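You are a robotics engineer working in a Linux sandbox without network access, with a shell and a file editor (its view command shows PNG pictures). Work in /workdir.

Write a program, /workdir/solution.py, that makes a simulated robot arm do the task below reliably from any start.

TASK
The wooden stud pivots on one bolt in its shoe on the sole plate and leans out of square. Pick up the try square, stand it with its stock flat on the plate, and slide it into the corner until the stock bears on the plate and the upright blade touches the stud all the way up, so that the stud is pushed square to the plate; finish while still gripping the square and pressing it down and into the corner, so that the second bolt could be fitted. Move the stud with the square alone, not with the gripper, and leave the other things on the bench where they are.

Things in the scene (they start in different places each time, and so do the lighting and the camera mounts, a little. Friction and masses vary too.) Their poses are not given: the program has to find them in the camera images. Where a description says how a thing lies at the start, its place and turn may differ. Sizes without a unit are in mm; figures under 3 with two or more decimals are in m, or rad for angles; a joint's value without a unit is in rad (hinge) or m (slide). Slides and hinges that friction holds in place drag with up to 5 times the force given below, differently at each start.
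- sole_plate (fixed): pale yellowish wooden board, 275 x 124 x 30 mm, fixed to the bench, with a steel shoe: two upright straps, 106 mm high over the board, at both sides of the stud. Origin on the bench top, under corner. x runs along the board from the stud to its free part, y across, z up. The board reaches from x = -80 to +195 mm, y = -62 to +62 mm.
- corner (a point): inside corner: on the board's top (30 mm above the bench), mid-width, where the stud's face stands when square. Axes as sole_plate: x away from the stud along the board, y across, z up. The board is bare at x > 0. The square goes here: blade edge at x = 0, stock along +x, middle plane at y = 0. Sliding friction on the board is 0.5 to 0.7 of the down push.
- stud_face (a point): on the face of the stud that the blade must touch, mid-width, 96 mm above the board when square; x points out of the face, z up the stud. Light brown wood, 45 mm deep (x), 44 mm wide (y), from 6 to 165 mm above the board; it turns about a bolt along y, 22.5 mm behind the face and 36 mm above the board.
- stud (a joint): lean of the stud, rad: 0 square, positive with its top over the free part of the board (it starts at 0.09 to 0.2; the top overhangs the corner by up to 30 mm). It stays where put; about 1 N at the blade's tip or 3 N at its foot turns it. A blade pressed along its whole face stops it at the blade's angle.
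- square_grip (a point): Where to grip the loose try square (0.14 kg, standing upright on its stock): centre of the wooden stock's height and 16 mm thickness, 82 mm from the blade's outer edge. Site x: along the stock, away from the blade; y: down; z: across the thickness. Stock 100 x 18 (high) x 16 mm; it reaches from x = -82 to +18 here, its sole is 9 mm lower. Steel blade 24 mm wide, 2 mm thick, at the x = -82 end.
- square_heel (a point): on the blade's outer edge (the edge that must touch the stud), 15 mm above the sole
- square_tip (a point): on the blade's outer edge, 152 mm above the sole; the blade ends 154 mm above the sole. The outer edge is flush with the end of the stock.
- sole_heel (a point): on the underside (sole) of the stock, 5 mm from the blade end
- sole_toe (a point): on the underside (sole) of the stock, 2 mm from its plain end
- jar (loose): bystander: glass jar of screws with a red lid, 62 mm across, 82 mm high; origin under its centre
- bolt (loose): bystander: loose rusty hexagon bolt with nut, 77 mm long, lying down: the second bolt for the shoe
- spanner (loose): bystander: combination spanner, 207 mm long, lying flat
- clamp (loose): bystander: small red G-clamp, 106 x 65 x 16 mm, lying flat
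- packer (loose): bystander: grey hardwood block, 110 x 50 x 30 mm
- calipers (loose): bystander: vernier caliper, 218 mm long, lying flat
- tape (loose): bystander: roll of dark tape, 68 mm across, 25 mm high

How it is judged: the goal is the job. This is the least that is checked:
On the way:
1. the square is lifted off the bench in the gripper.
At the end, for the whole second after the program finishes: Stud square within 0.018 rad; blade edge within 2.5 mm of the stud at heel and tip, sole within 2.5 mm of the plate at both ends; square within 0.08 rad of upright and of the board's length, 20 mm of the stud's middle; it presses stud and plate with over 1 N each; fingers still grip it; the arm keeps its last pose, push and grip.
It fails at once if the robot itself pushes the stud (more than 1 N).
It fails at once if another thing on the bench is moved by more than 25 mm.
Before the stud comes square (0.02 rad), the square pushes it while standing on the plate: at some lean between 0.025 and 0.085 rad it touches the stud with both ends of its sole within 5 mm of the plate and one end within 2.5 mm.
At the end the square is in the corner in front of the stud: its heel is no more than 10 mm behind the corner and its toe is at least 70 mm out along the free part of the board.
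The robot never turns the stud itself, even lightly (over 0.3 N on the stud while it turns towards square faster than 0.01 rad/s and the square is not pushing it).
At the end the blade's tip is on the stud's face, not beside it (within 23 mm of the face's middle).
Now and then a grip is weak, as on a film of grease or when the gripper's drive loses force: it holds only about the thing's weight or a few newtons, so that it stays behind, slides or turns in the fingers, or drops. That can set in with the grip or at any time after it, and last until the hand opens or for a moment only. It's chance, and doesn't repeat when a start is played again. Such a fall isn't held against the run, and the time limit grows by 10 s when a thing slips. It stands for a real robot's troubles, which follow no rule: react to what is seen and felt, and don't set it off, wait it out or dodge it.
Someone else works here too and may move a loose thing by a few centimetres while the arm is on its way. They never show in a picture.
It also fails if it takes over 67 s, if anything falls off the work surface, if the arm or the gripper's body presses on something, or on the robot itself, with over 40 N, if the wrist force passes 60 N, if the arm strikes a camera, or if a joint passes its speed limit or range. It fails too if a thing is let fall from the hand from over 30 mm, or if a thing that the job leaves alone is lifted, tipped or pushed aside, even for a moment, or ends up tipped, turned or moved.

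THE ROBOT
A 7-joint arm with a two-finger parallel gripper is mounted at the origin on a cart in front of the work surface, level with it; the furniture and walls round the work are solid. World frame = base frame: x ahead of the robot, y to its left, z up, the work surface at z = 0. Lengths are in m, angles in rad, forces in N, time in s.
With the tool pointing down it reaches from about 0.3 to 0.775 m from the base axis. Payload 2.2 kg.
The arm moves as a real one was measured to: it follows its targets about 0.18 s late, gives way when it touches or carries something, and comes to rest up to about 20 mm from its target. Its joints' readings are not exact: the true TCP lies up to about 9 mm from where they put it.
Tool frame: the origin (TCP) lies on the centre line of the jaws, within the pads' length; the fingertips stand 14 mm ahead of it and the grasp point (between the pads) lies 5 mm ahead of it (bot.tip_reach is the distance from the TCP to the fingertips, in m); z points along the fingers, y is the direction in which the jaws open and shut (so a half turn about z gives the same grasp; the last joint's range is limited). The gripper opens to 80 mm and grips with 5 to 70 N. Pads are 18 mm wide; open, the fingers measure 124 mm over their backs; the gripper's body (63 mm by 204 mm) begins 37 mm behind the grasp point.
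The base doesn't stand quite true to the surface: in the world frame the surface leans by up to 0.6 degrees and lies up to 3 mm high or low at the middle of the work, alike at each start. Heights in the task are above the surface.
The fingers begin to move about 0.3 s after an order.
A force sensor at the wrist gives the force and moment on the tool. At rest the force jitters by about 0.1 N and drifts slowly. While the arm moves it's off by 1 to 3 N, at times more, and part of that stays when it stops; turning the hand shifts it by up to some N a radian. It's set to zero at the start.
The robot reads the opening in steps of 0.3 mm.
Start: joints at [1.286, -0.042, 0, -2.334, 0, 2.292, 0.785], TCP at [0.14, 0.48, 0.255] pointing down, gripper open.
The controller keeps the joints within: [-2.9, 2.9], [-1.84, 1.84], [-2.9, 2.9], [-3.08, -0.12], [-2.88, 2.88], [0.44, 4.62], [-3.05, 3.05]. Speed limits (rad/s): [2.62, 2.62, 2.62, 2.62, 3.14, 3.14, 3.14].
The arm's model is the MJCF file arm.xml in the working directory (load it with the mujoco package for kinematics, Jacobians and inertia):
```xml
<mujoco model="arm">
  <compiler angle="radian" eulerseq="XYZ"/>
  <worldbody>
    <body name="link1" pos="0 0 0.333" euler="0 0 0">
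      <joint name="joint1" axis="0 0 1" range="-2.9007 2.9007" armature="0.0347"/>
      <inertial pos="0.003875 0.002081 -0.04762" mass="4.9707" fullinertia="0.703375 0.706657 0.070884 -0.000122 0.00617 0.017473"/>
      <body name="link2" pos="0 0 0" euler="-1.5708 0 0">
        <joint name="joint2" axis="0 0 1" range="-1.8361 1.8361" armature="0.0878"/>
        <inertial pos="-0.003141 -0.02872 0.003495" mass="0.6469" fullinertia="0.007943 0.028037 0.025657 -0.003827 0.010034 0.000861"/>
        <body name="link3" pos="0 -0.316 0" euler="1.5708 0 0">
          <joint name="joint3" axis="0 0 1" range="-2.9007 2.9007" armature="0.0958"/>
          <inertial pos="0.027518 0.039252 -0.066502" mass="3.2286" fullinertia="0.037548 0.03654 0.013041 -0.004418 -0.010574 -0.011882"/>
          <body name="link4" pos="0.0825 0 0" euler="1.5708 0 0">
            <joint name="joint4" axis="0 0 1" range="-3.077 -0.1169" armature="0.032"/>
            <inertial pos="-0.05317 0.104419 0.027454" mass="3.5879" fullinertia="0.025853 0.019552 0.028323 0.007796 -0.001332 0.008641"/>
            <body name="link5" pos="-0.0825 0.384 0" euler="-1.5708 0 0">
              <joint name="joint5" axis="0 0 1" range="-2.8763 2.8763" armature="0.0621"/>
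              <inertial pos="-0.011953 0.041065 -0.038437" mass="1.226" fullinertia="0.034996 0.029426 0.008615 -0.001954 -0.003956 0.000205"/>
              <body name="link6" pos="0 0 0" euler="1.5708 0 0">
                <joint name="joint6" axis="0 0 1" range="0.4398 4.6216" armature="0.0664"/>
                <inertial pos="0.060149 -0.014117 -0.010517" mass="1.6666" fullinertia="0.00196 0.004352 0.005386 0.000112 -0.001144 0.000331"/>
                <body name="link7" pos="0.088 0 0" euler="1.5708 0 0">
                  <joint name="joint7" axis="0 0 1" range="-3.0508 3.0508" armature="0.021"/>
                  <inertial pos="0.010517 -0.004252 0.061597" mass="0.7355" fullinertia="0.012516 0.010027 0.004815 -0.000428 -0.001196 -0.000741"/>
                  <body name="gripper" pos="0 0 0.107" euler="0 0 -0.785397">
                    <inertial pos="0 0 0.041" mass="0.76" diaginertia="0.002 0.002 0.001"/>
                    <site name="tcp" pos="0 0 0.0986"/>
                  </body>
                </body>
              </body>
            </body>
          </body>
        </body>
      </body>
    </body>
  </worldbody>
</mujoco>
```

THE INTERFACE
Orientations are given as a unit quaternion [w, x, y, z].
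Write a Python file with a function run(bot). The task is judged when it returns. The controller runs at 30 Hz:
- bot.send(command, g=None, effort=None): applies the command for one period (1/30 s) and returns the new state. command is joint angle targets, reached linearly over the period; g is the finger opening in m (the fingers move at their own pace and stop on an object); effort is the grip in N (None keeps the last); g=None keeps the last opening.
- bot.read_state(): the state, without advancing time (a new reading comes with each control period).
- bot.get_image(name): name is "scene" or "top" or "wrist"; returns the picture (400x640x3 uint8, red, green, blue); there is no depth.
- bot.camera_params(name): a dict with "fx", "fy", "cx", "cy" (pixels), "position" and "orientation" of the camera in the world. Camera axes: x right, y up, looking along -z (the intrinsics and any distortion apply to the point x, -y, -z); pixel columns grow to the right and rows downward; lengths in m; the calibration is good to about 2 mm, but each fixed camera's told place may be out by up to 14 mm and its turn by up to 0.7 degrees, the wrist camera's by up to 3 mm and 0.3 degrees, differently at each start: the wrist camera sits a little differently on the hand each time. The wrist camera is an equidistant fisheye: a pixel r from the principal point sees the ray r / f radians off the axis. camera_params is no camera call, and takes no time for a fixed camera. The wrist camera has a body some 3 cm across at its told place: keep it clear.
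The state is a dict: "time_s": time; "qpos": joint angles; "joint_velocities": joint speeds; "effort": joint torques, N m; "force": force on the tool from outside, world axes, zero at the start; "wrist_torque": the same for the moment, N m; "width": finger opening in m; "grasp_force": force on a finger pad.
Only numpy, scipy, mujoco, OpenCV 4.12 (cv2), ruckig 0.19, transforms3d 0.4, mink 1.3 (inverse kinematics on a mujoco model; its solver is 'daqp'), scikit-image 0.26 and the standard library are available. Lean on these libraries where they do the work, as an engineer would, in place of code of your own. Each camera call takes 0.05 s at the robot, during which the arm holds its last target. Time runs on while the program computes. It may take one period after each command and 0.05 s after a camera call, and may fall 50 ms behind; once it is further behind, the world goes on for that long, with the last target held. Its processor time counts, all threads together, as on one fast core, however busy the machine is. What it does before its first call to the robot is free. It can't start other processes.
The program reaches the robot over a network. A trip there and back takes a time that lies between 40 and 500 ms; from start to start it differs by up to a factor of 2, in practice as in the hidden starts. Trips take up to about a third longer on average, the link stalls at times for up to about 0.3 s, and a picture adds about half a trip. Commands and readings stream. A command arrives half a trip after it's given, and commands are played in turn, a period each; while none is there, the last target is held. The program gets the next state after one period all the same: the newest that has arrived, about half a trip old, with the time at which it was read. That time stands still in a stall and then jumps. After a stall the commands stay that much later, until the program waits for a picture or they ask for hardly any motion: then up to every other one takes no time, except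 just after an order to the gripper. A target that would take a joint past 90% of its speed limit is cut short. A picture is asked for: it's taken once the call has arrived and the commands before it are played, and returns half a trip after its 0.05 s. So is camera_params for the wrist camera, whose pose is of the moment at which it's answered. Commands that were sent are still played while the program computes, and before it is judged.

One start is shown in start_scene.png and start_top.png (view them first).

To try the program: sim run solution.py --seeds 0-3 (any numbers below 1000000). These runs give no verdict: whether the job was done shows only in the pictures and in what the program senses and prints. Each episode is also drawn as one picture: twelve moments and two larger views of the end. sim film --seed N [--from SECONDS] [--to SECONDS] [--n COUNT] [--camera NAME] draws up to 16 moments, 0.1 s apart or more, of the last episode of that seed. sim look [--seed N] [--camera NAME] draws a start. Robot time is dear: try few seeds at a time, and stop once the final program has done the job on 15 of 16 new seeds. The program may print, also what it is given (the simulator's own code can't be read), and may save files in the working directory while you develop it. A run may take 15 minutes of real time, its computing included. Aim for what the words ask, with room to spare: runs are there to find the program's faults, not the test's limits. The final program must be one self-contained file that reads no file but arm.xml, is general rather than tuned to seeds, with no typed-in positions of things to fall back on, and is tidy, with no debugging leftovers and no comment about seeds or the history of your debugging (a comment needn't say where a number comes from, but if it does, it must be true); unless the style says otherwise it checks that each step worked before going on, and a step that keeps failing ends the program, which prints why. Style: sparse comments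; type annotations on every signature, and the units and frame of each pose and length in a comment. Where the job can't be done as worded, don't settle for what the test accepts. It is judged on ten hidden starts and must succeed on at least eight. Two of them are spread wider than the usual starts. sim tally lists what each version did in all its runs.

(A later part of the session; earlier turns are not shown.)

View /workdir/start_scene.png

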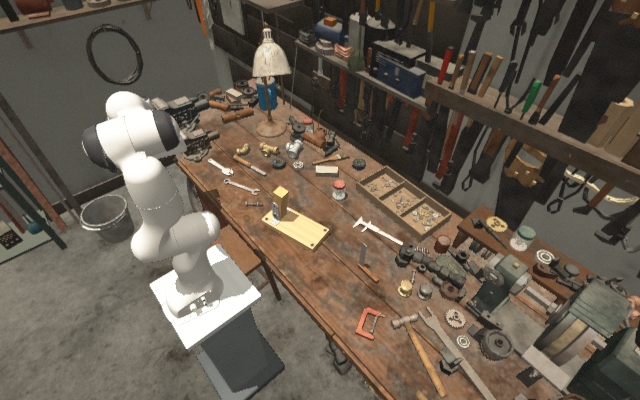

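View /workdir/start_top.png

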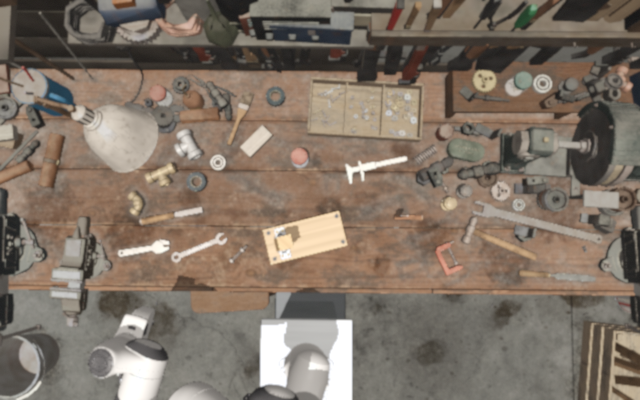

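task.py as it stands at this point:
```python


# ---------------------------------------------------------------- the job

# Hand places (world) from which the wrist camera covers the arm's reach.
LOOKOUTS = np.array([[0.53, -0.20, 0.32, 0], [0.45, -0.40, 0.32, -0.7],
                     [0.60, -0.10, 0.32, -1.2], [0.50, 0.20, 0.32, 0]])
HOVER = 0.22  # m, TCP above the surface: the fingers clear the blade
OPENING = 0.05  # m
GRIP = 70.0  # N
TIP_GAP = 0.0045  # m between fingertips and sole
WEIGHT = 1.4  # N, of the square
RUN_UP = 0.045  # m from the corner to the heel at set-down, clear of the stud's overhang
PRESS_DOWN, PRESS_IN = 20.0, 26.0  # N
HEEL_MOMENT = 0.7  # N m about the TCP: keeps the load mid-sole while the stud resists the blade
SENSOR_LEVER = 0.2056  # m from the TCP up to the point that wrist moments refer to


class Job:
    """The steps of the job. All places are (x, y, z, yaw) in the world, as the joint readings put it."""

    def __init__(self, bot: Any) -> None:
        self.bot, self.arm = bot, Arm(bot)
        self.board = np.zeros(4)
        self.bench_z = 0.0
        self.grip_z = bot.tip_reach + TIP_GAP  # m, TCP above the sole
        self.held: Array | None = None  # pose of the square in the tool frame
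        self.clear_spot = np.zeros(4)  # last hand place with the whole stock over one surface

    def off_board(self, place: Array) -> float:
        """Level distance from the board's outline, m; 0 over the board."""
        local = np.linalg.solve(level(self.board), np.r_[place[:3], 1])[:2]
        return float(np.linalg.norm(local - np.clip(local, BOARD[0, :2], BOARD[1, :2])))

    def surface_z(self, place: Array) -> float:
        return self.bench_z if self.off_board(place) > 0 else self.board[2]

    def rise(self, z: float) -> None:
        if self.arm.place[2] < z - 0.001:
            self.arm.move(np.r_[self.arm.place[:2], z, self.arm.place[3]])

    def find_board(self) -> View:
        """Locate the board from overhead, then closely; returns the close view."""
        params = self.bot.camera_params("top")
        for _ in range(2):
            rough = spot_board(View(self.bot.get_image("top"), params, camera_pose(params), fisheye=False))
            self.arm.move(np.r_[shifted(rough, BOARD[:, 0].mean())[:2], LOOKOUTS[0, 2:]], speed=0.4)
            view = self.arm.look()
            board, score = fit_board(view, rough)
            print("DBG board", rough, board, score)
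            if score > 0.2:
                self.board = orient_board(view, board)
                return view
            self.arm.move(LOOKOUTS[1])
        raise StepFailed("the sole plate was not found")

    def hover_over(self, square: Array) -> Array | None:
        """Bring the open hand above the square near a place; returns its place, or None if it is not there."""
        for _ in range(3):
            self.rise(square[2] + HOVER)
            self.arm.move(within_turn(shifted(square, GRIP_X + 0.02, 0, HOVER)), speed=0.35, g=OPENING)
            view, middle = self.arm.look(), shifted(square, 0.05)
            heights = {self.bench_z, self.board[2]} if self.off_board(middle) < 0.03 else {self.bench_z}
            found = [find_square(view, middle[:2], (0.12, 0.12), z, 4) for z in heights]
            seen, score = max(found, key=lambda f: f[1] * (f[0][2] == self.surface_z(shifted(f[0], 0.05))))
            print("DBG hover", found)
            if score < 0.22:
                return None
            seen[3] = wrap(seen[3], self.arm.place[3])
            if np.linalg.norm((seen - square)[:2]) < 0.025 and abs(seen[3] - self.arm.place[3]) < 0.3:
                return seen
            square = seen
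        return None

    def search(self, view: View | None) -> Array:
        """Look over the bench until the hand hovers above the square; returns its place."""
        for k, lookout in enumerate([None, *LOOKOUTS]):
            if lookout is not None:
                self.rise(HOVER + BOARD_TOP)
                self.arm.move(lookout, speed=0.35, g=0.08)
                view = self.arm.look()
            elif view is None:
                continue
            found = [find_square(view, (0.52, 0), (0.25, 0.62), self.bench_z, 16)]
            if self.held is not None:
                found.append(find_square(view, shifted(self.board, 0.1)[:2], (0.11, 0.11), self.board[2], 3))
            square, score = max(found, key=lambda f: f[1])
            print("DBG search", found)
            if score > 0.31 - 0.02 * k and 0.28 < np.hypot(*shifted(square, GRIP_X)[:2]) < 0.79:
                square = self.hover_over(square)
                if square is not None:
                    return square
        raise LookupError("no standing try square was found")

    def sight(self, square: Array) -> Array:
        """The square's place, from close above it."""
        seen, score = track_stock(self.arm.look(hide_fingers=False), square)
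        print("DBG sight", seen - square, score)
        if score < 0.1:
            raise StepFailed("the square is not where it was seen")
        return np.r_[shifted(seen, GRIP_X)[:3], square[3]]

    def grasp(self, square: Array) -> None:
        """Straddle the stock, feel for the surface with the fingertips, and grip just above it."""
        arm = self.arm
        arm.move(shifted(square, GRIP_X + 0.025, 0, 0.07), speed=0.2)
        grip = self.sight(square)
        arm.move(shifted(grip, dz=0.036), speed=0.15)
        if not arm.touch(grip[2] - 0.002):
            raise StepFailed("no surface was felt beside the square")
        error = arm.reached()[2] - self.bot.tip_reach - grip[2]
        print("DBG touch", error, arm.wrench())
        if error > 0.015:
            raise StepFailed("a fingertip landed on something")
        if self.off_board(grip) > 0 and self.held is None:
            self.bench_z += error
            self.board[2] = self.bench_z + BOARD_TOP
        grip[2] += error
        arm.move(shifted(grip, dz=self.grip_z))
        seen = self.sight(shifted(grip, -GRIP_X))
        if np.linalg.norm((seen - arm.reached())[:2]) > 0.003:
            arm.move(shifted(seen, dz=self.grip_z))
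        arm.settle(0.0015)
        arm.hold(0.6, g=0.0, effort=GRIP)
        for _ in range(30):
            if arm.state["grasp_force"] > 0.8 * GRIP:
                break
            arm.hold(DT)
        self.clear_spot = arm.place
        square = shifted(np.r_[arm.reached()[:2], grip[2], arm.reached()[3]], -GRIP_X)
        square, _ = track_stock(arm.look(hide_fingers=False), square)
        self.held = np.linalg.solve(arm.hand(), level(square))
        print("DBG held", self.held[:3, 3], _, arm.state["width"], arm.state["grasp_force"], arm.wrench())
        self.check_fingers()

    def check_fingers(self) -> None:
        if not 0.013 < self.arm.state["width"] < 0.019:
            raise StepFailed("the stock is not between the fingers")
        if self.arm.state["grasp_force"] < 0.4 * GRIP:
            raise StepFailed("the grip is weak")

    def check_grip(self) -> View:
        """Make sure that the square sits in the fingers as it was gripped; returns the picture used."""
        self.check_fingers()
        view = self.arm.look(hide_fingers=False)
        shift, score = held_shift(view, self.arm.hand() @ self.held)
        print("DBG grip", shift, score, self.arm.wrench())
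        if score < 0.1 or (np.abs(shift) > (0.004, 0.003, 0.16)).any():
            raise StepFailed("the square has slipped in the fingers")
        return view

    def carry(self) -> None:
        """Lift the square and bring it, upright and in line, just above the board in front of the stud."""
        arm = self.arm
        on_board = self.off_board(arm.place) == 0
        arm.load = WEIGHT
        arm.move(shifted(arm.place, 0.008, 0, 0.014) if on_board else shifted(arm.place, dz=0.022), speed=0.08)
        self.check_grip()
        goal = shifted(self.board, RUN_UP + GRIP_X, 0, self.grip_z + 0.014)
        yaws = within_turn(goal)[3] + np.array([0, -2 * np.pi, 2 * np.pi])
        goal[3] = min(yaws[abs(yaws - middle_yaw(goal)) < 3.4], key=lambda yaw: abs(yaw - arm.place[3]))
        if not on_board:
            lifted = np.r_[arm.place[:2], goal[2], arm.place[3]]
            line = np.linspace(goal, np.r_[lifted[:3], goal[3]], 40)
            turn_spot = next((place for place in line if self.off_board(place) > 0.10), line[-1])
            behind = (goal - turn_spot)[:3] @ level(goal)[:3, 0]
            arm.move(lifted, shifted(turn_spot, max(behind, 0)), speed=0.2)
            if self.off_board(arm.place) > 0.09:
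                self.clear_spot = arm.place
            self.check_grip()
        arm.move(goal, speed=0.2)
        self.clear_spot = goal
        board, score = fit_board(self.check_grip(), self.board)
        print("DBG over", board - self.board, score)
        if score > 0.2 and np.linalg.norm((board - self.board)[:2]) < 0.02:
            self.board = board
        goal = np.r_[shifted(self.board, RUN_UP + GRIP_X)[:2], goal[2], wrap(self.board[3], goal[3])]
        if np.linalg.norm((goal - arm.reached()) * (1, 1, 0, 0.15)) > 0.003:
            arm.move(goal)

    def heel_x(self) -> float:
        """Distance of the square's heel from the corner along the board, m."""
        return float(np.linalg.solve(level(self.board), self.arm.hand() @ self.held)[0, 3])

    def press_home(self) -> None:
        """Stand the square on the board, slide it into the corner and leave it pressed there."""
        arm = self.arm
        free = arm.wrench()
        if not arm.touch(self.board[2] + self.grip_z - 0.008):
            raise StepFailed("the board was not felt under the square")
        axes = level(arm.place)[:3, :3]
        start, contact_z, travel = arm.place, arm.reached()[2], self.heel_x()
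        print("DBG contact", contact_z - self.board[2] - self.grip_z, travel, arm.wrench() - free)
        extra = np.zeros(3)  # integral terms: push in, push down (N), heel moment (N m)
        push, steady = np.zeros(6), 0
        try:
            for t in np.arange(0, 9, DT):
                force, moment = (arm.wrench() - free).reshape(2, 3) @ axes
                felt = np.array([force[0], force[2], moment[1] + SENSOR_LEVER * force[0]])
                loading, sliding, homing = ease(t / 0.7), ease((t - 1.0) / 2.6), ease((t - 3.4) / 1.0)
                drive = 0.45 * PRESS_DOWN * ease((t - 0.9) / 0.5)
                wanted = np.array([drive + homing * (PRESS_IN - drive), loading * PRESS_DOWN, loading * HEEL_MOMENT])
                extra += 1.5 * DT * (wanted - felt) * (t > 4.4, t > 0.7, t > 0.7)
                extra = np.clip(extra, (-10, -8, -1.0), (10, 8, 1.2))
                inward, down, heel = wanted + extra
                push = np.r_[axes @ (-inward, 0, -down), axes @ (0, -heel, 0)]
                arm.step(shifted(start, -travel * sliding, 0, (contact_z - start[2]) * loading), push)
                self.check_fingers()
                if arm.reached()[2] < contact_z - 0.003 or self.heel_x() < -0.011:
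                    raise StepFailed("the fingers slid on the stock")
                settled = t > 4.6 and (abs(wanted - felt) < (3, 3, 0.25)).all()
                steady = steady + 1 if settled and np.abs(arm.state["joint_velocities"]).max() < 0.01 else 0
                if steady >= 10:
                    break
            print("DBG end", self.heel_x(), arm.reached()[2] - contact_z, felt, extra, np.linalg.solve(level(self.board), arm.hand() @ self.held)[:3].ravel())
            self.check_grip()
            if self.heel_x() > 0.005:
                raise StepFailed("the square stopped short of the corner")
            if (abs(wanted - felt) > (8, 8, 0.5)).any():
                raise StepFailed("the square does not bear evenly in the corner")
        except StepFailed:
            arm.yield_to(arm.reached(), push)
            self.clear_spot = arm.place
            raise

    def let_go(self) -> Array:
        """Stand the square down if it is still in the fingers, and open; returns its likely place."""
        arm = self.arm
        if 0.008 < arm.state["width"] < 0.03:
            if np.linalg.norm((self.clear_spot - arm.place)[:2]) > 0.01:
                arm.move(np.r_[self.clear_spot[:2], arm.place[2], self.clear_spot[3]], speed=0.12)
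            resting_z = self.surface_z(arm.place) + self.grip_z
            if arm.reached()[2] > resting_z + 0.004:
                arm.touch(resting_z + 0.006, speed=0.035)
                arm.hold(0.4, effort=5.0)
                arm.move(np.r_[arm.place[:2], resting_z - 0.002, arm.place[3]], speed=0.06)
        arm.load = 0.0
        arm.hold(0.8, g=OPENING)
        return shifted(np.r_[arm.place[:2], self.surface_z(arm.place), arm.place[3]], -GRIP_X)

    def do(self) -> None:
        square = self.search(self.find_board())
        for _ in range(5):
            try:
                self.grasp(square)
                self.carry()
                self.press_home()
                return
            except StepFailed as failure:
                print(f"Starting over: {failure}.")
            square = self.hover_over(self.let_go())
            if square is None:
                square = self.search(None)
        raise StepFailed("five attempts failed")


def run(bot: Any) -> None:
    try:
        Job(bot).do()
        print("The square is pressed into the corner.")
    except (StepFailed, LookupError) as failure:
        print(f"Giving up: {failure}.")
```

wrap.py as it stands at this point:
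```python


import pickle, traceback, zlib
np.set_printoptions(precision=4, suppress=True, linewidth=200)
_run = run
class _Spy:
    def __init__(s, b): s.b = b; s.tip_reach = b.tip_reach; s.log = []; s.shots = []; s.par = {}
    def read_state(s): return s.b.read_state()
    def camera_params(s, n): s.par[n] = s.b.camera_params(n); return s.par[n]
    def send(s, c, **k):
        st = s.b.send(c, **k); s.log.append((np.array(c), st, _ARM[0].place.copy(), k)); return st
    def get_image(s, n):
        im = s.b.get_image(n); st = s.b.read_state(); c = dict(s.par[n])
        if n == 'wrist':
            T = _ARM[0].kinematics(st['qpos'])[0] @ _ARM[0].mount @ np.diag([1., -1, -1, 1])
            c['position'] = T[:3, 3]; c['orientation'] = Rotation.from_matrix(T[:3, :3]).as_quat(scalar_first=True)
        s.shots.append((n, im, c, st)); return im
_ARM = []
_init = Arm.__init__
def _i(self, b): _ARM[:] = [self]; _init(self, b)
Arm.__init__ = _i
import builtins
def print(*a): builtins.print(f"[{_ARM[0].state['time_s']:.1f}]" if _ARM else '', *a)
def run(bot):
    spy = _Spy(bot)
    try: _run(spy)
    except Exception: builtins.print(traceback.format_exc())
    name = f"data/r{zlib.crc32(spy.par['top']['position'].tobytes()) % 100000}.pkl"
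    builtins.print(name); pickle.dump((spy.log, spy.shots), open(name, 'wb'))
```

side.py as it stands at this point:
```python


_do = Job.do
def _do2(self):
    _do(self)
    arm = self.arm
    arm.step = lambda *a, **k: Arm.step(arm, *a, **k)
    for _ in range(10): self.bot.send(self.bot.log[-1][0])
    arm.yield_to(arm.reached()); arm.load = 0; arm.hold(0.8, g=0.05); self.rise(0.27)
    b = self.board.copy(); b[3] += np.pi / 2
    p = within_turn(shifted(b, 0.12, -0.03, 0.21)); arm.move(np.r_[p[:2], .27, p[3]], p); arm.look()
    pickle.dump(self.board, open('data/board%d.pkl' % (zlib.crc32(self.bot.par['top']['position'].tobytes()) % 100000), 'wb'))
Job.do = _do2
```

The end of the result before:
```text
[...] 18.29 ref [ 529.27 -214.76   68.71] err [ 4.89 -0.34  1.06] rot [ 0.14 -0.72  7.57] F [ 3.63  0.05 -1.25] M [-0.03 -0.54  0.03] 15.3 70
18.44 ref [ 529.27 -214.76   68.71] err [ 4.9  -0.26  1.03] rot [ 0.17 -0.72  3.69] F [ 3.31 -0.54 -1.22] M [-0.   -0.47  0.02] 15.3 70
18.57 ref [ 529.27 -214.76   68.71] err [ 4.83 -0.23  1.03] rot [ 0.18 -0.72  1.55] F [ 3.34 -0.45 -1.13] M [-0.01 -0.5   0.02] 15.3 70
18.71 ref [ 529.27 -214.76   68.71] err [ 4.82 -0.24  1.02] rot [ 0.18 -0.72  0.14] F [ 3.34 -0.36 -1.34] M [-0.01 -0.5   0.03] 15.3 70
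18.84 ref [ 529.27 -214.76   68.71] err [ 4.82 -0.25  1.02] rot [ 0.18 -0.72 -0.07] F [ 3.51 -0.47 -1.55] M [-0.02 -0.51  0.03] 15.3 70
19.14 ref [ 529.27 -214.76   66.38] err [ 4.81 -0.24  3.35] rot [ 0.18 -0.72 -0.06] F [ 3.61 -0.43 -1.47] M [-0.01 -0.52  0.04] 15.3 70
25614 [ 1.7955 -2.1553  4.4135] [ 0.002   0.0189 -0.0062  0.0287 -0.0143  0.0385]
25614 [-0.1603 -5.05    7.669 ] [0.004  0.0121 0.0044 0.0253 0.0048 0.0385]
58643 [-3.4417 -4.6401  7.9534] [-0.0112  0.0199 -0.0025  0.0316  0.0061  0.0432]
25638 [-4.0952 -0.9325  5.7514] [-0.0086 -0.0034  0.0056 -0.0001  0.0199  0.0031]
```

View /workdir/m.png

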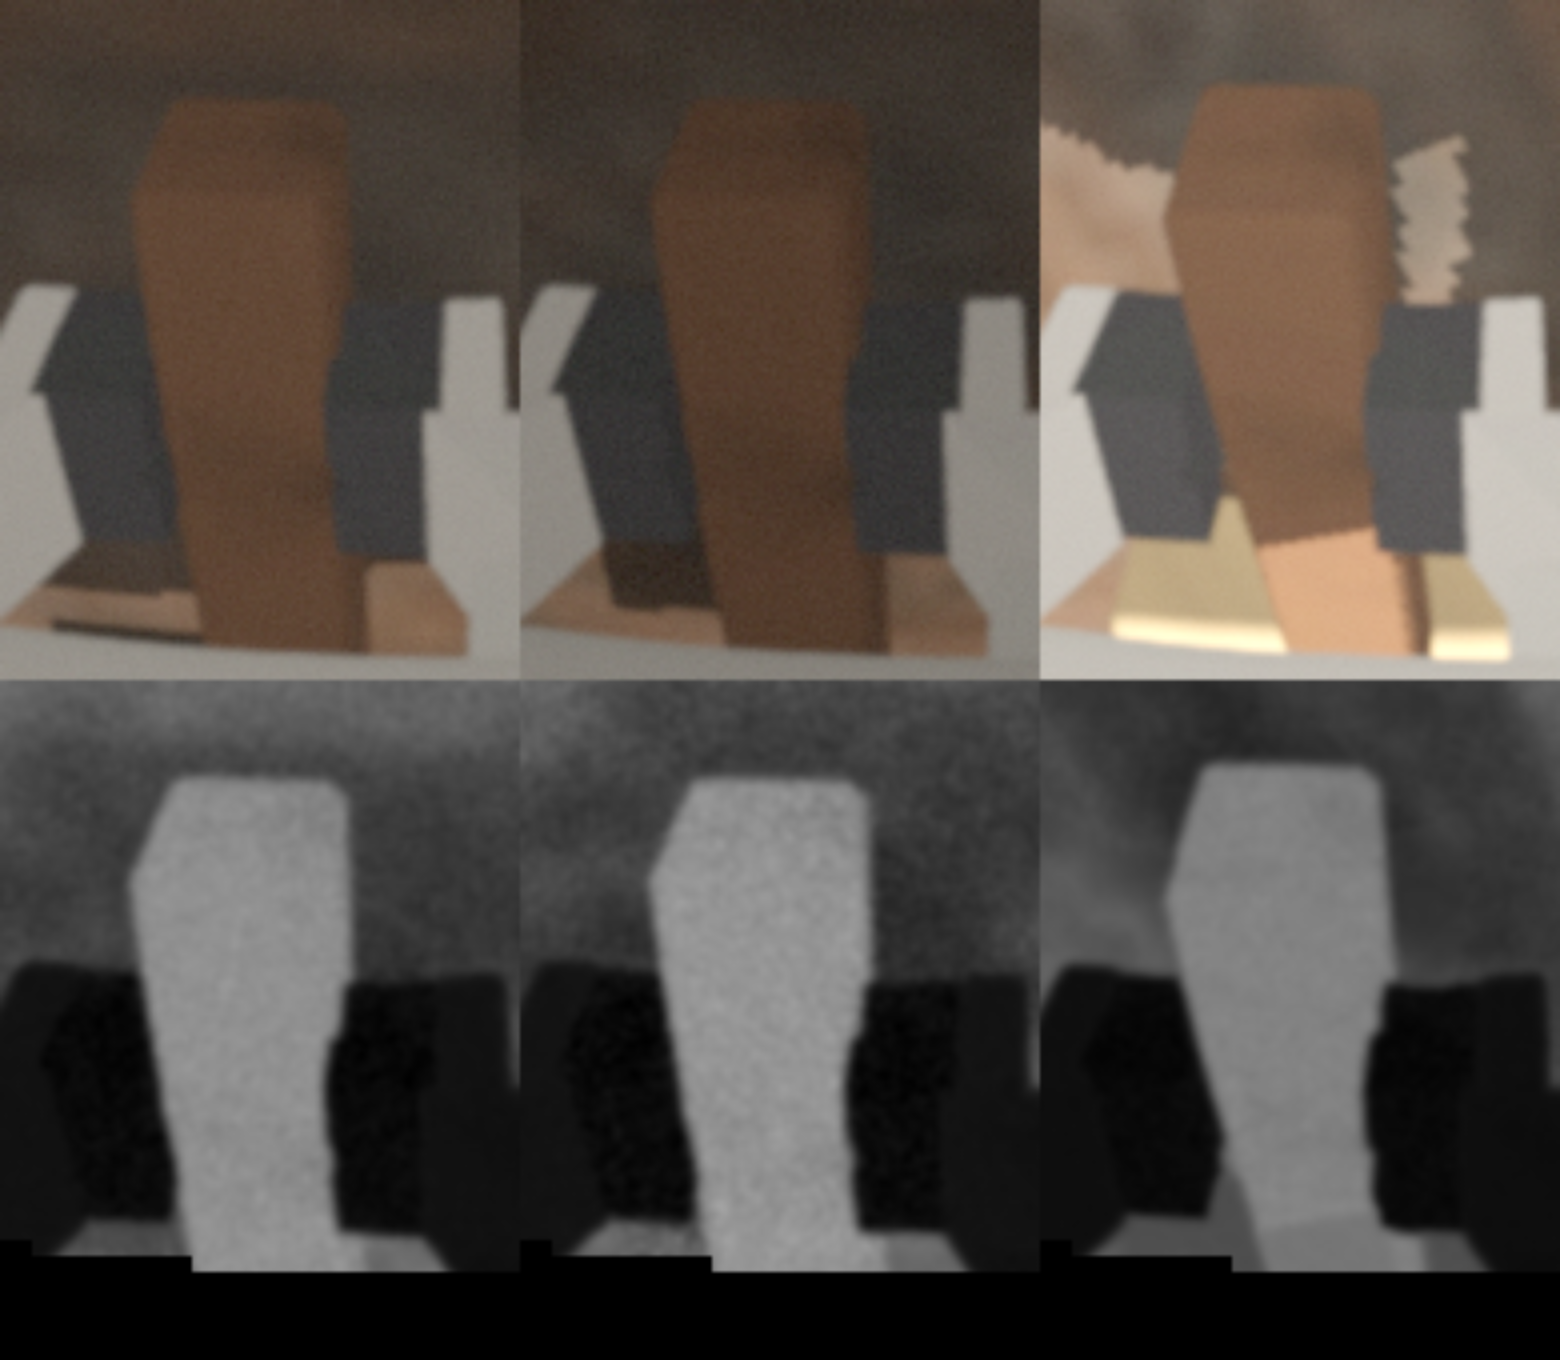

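```bash
cd /workdir; python - <<'E'
s=open('task.py').read()
s=s.replace("HEEL_MOMENT = 0.7","HEEL_MOMENT = 0.5")
s=s.replace("(t > 4.4, t > 0.7, t > 0.7)","(t > 4.4, t > 0.7, 0.7 < t < 4.0)").replace("(-10, -8, -1.0), (10, 8, 1.2)","(-10, -8, -0.8), (10, 8, 0.8)")
s=s.replace("(abs(wanted - felt) < (3, 3, 0.25)).all()","(abs(wanted - felt)[:2] < 3).all()").replace("(8, 8, 0.5)","(8, 8, 0.9)")
s=s.replace("self.grip_z + 0.014)","self.grip_z + 0.016)").replace("np.arange(0, 9, DT)","np.arange(0, 8, DT)")
s=s.replace('''                self.check_fingers()
                if arm.reached()''','''                self.check_fingers()
                if round(t / DT) % 15 == 0: print("DBG", round(self.heel_x() * 1e3, 1), felt, extra)
                if arm.reached()''')
open('task.py','w').write(s)
s=open('wrap.py').read()
s=s.replace('''    name = f''','''    finally: _dump(spy)
def _dump(spy):
    name = f''')
s=s.replace("st = s.b.send(c, **k);","st = s.b.send(c, **k)\n        if st['time_s'] > 65 and not hasattr(s, 'd'): s.d = 1; _dump(s)\n       ")
open('wrap.py','w').write(s)
s=open('side.py').read()
s=s.replace("shifted(b, 0.12, -0.03, 0.21)","shifted(b, 0.05, 0.0, 0.225)").replace("arm.move(np.r_[p[:2], .27, p[3]], p)","arm.move(np.r_[p[:2], .27, p[3]], p, g=.08)")
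open('side.py','w').write(s)
E
cat core.py arm.py task.py wrap.py side.py > dev.py; sim film --seed 0 --from 13.5 --to 19 --n 12 --camera wrist; sim run dev.py --seeds 2,5,6
```

```text
picture: /workdir/pics/part_1_0.png
seed 2: ran (39.28 s, 1.06 s of it while the program computed)
  peaks (forces smoothed over 0.04 s; joint_speed as a share of its limit): {'wrist_N': 31.91, 'joint_speed': 0.69}; upsets: ['try_square was moved 19 mm at 5.6 s']
  printed:
    [2.6] DBG board [ 0.5522 -0.0197  0.03    1.2566] [ 0.5448 -0.0338  0.03    1.2084] 0.4175461651559206
    [2.6] DBG search [(array([ 0.4704, -0.4843,  0.    ,  1.5254]), 0.29932535979234615)]
    [4.3] DBG search [(array([ 0.4701, -0.4987,  0.    ,  1.3474]), 0.36922824829521705)]
    [6.5] DBG hover [(array([ 0.4928, -0.5127,  0.    ,  1.3454]), 0.33689618673213473)]
    [7.4] DBG hover [(array([ 0.4934, -0.5109,  0.    ,  1.3614]), 0.3964535893443305)]
    [9.2] Starting over: the hand met something on its way.
    [11.9] DBG hover [(array([ 0.4933, -0.5112,  0.    ,  1.3614]), 0.40056429251684617)]
    [12.8] DBG hover [(array([ 0.4932, -0.512 ,  0.    ,  1.3614]), 0.39245042877459424)]
    [14.4] DBG sight [-0.0029  0.0003  0.      0.006 ] 0.18316957691595667
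    [16.4] DBG touch 0.007703867519153031 [-2.297   1.7187  3.5716  0.321   0.3874  0.0481]
    [17.3] DBG sight [0.0035 0.004  0.     0.012 ] 0.1753260742518164
    [18.8] DBG held [-0.0797  0.      0.0174] 0.1693296412094718 0.015552 69.9621570110321 [ 0.0464  0.0293  0.4017 -0.0639 -0.0381 -0.0006]
    [19.9] DBG grip [ 0.     -0.0005 -0.06  ] 0.17125390922384603 [-0.8449  0.0186 -1.5238  0.0063  0.1108  0.0088]
    [23.7] DBG grip [-0.0005 -0.0005  0.04  ] 0.35490843866552624 [-0.4736  0.1306 -1.4795 -0.0937 -0.0773  0.0024]
    [25.4] DBG grip [-0.001 -0.001 -0.06 ] 0.27814200555994395 [-0.3669  0.4755 -1.6862 -0.0426 -0.0815 -0.0021]
    [25.4] DBG over [0.0014 0.003  0.     0.0072] 0.42583689795663726
    [27.4] DBG contact -0.0021407614457170585 0.04498115637016993 [-1.7584  0.0453  5.0205  0.0172  0.3022  0.0192]
    [27.5] DBG 45.0 [0.569  5.0205 0.028 ] [0. 0. 0.]
    [28.0] DBG 45.0 [0.3457 4.0625 0.0338] [0. 0. 0.]
    [28.5] DBG 45.2 [-1.1923 14.8556  0.0228] [0.     3.1742 0.2165]
    [29.0] DBG 44.3 [ 5.0101 19.5088 -0.0332] [0.     5.108  0.5867]
    [29.5] DBG 35.8 [ 8.2782 25.3879 -0.0062] [0.     2.6074 0.8   ]
    [30.0] DBG 18.7 [ 7.3939 21.5105  0.118 ] [ 0.     -0.0014  0.8   ]
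    [30.5] DBG 6.7 [ 8.2004 20.4272  0.1159] [ 0.     -0.6932  0.8   ]
    [31.0] DBG -0.6 [ 8.0989 20.1778  0.1418] [ 0.     -0.8367  0.8   ]
    [31.5] DBG -1.1 [ 9.917  20.0228  0.1006] [ 0.     -0.9043  0.8   ]
    [32.0] DBG -1.7 [22.461  19.9917  0.048 ] [ 0.6384 -0.9096  0.8   ]
    [32.4] DBG end -0.0018016347506163623 -0.00027758807563899035 [25.6213 19.9768  0.0389] [ 1.5528 -0.9108  0.8   ] [ 0.9998 -0.004  -0.0173 -0.0018  0.0039  1.     -0.0056 -0.0006  0.0173  0.0056  0.9998 -0.0027]
    [32.6] DBG grip [-0.001 -0.001  0.   ] 0.28567424576197353 [ -8.9662 -23.9692  18.5251  -5.0312   1.5976   0.0735]
    [38.0] The square is pressed into the corner.
    data/r83312.pkl
seed 5: ran (31.55 s, 0.73 s of it while the program computed)
  peaks (forces smoothed over 0.04 s; joint_speed as a share of its limit): {'wrist_N': 31.44, 'joint_speed': 0.65}
  printed:
    [2.7] DBG board [ 0.523  -0.0212  0.03    1.3614] [ 0.5434 -0.0133  0.03    1.3685] 0.4685962742362964
    [2.7] DBG search [(array([0.282 , 0.0916, 0.    , 1.5121]), 0.20527615628697604)]
    [4.5] DBG search [(array([ 0.4879, -0.2126,  0.    , -1.9304]), 0.3545144567218118)]
    [6.8] DBG hover [(array([ 0.4896, -0.2123,  0.    , -1.9297]), 0.37065061776275304)]
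    [8.5] DBG sight [-0.0006  0.0066  0.      0.012 ] 0.13220088182771134
    [10.6] DBG touch 0.006942405524811681 [-3.1973  1.4129  6.7937  0.3249  0.4754  0.0007]
    [11.4] DBG sight [-0.0063 -0.0077  0.      0.    ] 0.23234909781742663
    [13.5] DBG held [-0.0793  0.0005  0.0179] 0.2101576587273961 0.015552 69.48447777918773 [ 0.4487 -0.804  -0.1085 -0.1115 -0.1429 -0.0529]
    [14.6] DBG grip [ 0.    0.   -0.02] 0.20290471671060437 [ 0.4242 -0.7268 -1.3218 -0.1428 -0.0803 -0.03  ]
    [16.3] DBG grip [0. 0. 0.] 0.29689931745330495 [ 0.5289  0.1959 -1.3747 -0.0127 -0.143  -0.031 ]
    [18.0] DBG grip [-0.001 -0.001 -0.06 ] 0.26575366372153875 [ 0.3276 -0.8569 -1.5956 -0.1338 -0.1011 -0.0343]
    [18.0] DBG over [-0.0033 -0.0011  0.      0.    ] 0.36473343667953656
    [19.9] DBG contact -7.805548001404289e-05 0.04328504065500796 [-0.5376 -0.0714  3.6218  0.2207  0.1023  0.051 ]
    [19.9] DBG 43.3 [0.1779 3.6218 0.2322] [0. 0. 0.]
    [20.4] DBG 43.4 [-0.08    3.2104  0.2265] [0. 0. 0.]
    [20.9] DBG 43.5 [-0.7995 14.0911  0.2832] [0.     3.201  0.0929]
    [21.4] DBG 42.6 [ 3.3339 19.1402  0.2472] [0.     5.7806 0.2589]
    [21.9] DBG 32.1 [ 6.1195 24.4108  0.2122] [0.     4.0546 0.4609]
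    [22.4] DBG 16.5 [ 5.4111 22.3753  0.1917] [0.     1.2499 0.6711]
    [22.9] DBG 6.4 [ 7.3012 20.5998  0.2903] [0.     0.3288 0.8   ]
    [23.4] DBG -1.0 [ 7.0925 20.2196  0.3009] [0.     0.1898 0.8   ]
    [23.9] DBG -1.3 [10.5052 20.0875  0.3158] [0.     0.0347 0.8   ]
    [24.4] DBG -1.9 [23.0083 20.0676  0.237 ] [ 0.5141 -0.0098  0.8   ]
    [24.8] DBG end -0.001927604445129479 -0.0005956110179646812 [24.9804 19.9403  0.2419] [ 1.6689 -0.019   0.8   ] [ 1.      0.0007 -0.0064 -0.0019 -0.0007  1.      0.0005 -0.0013  0.0064 -0.0005  1.     -0.0013]
    [25.0] DBG grip [-0.001 -0.001 -0.04 ] 0.33206611729803537 [ -4.5021 -25.3938  18.4507  -4.943    0.8296   0.0744]
    [30.2] The square is pressed into the corner.
    data/r7249.pkl
seed 6: ran (28.8 s, 0.53 s of it while the program computed)
  peaks (forces smoothed over 0.04 s; joint_speed as a share of its limit): {'wrist_N': 31.07, 'joint_speed': 0.63}
  printed:
    [2.5] DBG board [0.394  0.0428 0.03   1.4661] [0.4003 0.0423 0.03   1.4384] 0.394183519900717
    [2.5] DBG search [(array([ 0.4876, -0.1943,  0.    , -1.7655]), 0.4312334404583209)]
    [4.8] DBG hover [(array([ 0.495 , -0.1855,  0.    , -1.7515]), 0.407263228825986)]
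    [6.5] DBG sight [-0.0001  0.0036  0.     -0.018 ] 0.20891919270867393
    [8.5] DBG touch 0.0068389403953374745 [-5.5529  1.7431  7.8039  0.5024  0.8011  0.1074]
    [9.3] DBG sight [-0.0026 -0.0034  0.     -0.006 ] 0.19746548842106545
    [10.9] DBG held [-0.0782 -0.0013  0.0168] 0.2080718195509343 0.015552 69.60538454768539 [-0.4703 -0.8509 -0.0511 -0.0651 -0.0824  0.0379]
    [12.0] DBG grip [ 0.    0.   -0.14] 0.2060064435714767 [-0.2454 -1.0641 -1.0091 -0.1103 -0.063   0.0391]
    [13.9] DBG grip [ 0.    0.   -0.06] 0.2317360160606248 [-0.3173 -1.103  -1.3533 -0.1203 -0.0811  0.039 ]
    [15.8] DBG grip [-0.0005 -0.0005 -0.08  ] 0.31671625570881934 [-0.6433  0.2623 -1.3884  0.0473 -0.0485  0.037 ]
    [15.8] DBG over [-0.0014  0.0001  0.      0.0072] 0.4453087980718405
    [17.1] DBG contact -0.0013950500749929998 0.045105983877736844 [-1.0155 -1.3568  4.2939  0.1503  0.2304  0.0856]
    [17.1] DBG 45.1 [1.4789 4.2939 0.4226] [0. 0. 0.]
    [17.6] DBG 45.2 [1.383  4.0215 0.3897] [0. 0. 0.]
    [18.1] DBG 45.3 [ 0.6251 13.3565  0.4664] [0.    4.146 0.015]
    [18.6] DBG 44.8 [ 5.6833 18.7134  0.4222] [0.     6.7557 0.0528]
    [19.1] DBG 37.4 [ 9.7796 26.9303  0.3968] [0.     4.3892 0.1144]
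    [19.6] DBG 19.9 [ 8.8771 23.2295  0.4169] [0.     0.4629 0.1746]
    [20.1] DBG 5.9 [ 8.5994 20.6095  0.3821] [ 0.     -0.7394  0.2462]
    [20.6] DBG -1.1 [ 8.5189 20.2783  0.4248] [ 0.     -1.0293  0.3321]
    [21.1] DBG -2.8 [10.2195 19.9411  0.439 ] [ 0.     -1.0181  0.3634]
    [21.6] DBG -3.2 [23.28   19.8877  0.3695] [ 0.5097 -0.9092  0.3634]
    [22.0] DBG end -0.003277064112969987 -0.00030998368042309266 [25.9233 20.0304  0.3613] [ 1.0794 -0.8994  0.3634] [ 0.9998  0.0216  0.0008 -0.0033 -0.0216  0.9998 -0.0022  0.0021 -0.0008  0.0022  1.     -0.0006]
    [22.2] DBG grip [-0.0005 -0.0005 -0.06  ] 0.32652990697395234 [ -3.3369 -25.5764  18.6383  -4.8943   0.5419   0.1432]
    [27.5] The square is pressed into the corner.
    data/r577.pkl
seed 2 drawn, picture: /workdir/pics/film_11_2.png
seed 5 drawn, picture: /workdir/pics/film_11_5.png
seed 6 drawn, picture: /workdir/pics/film_11_6.png
3 run
```

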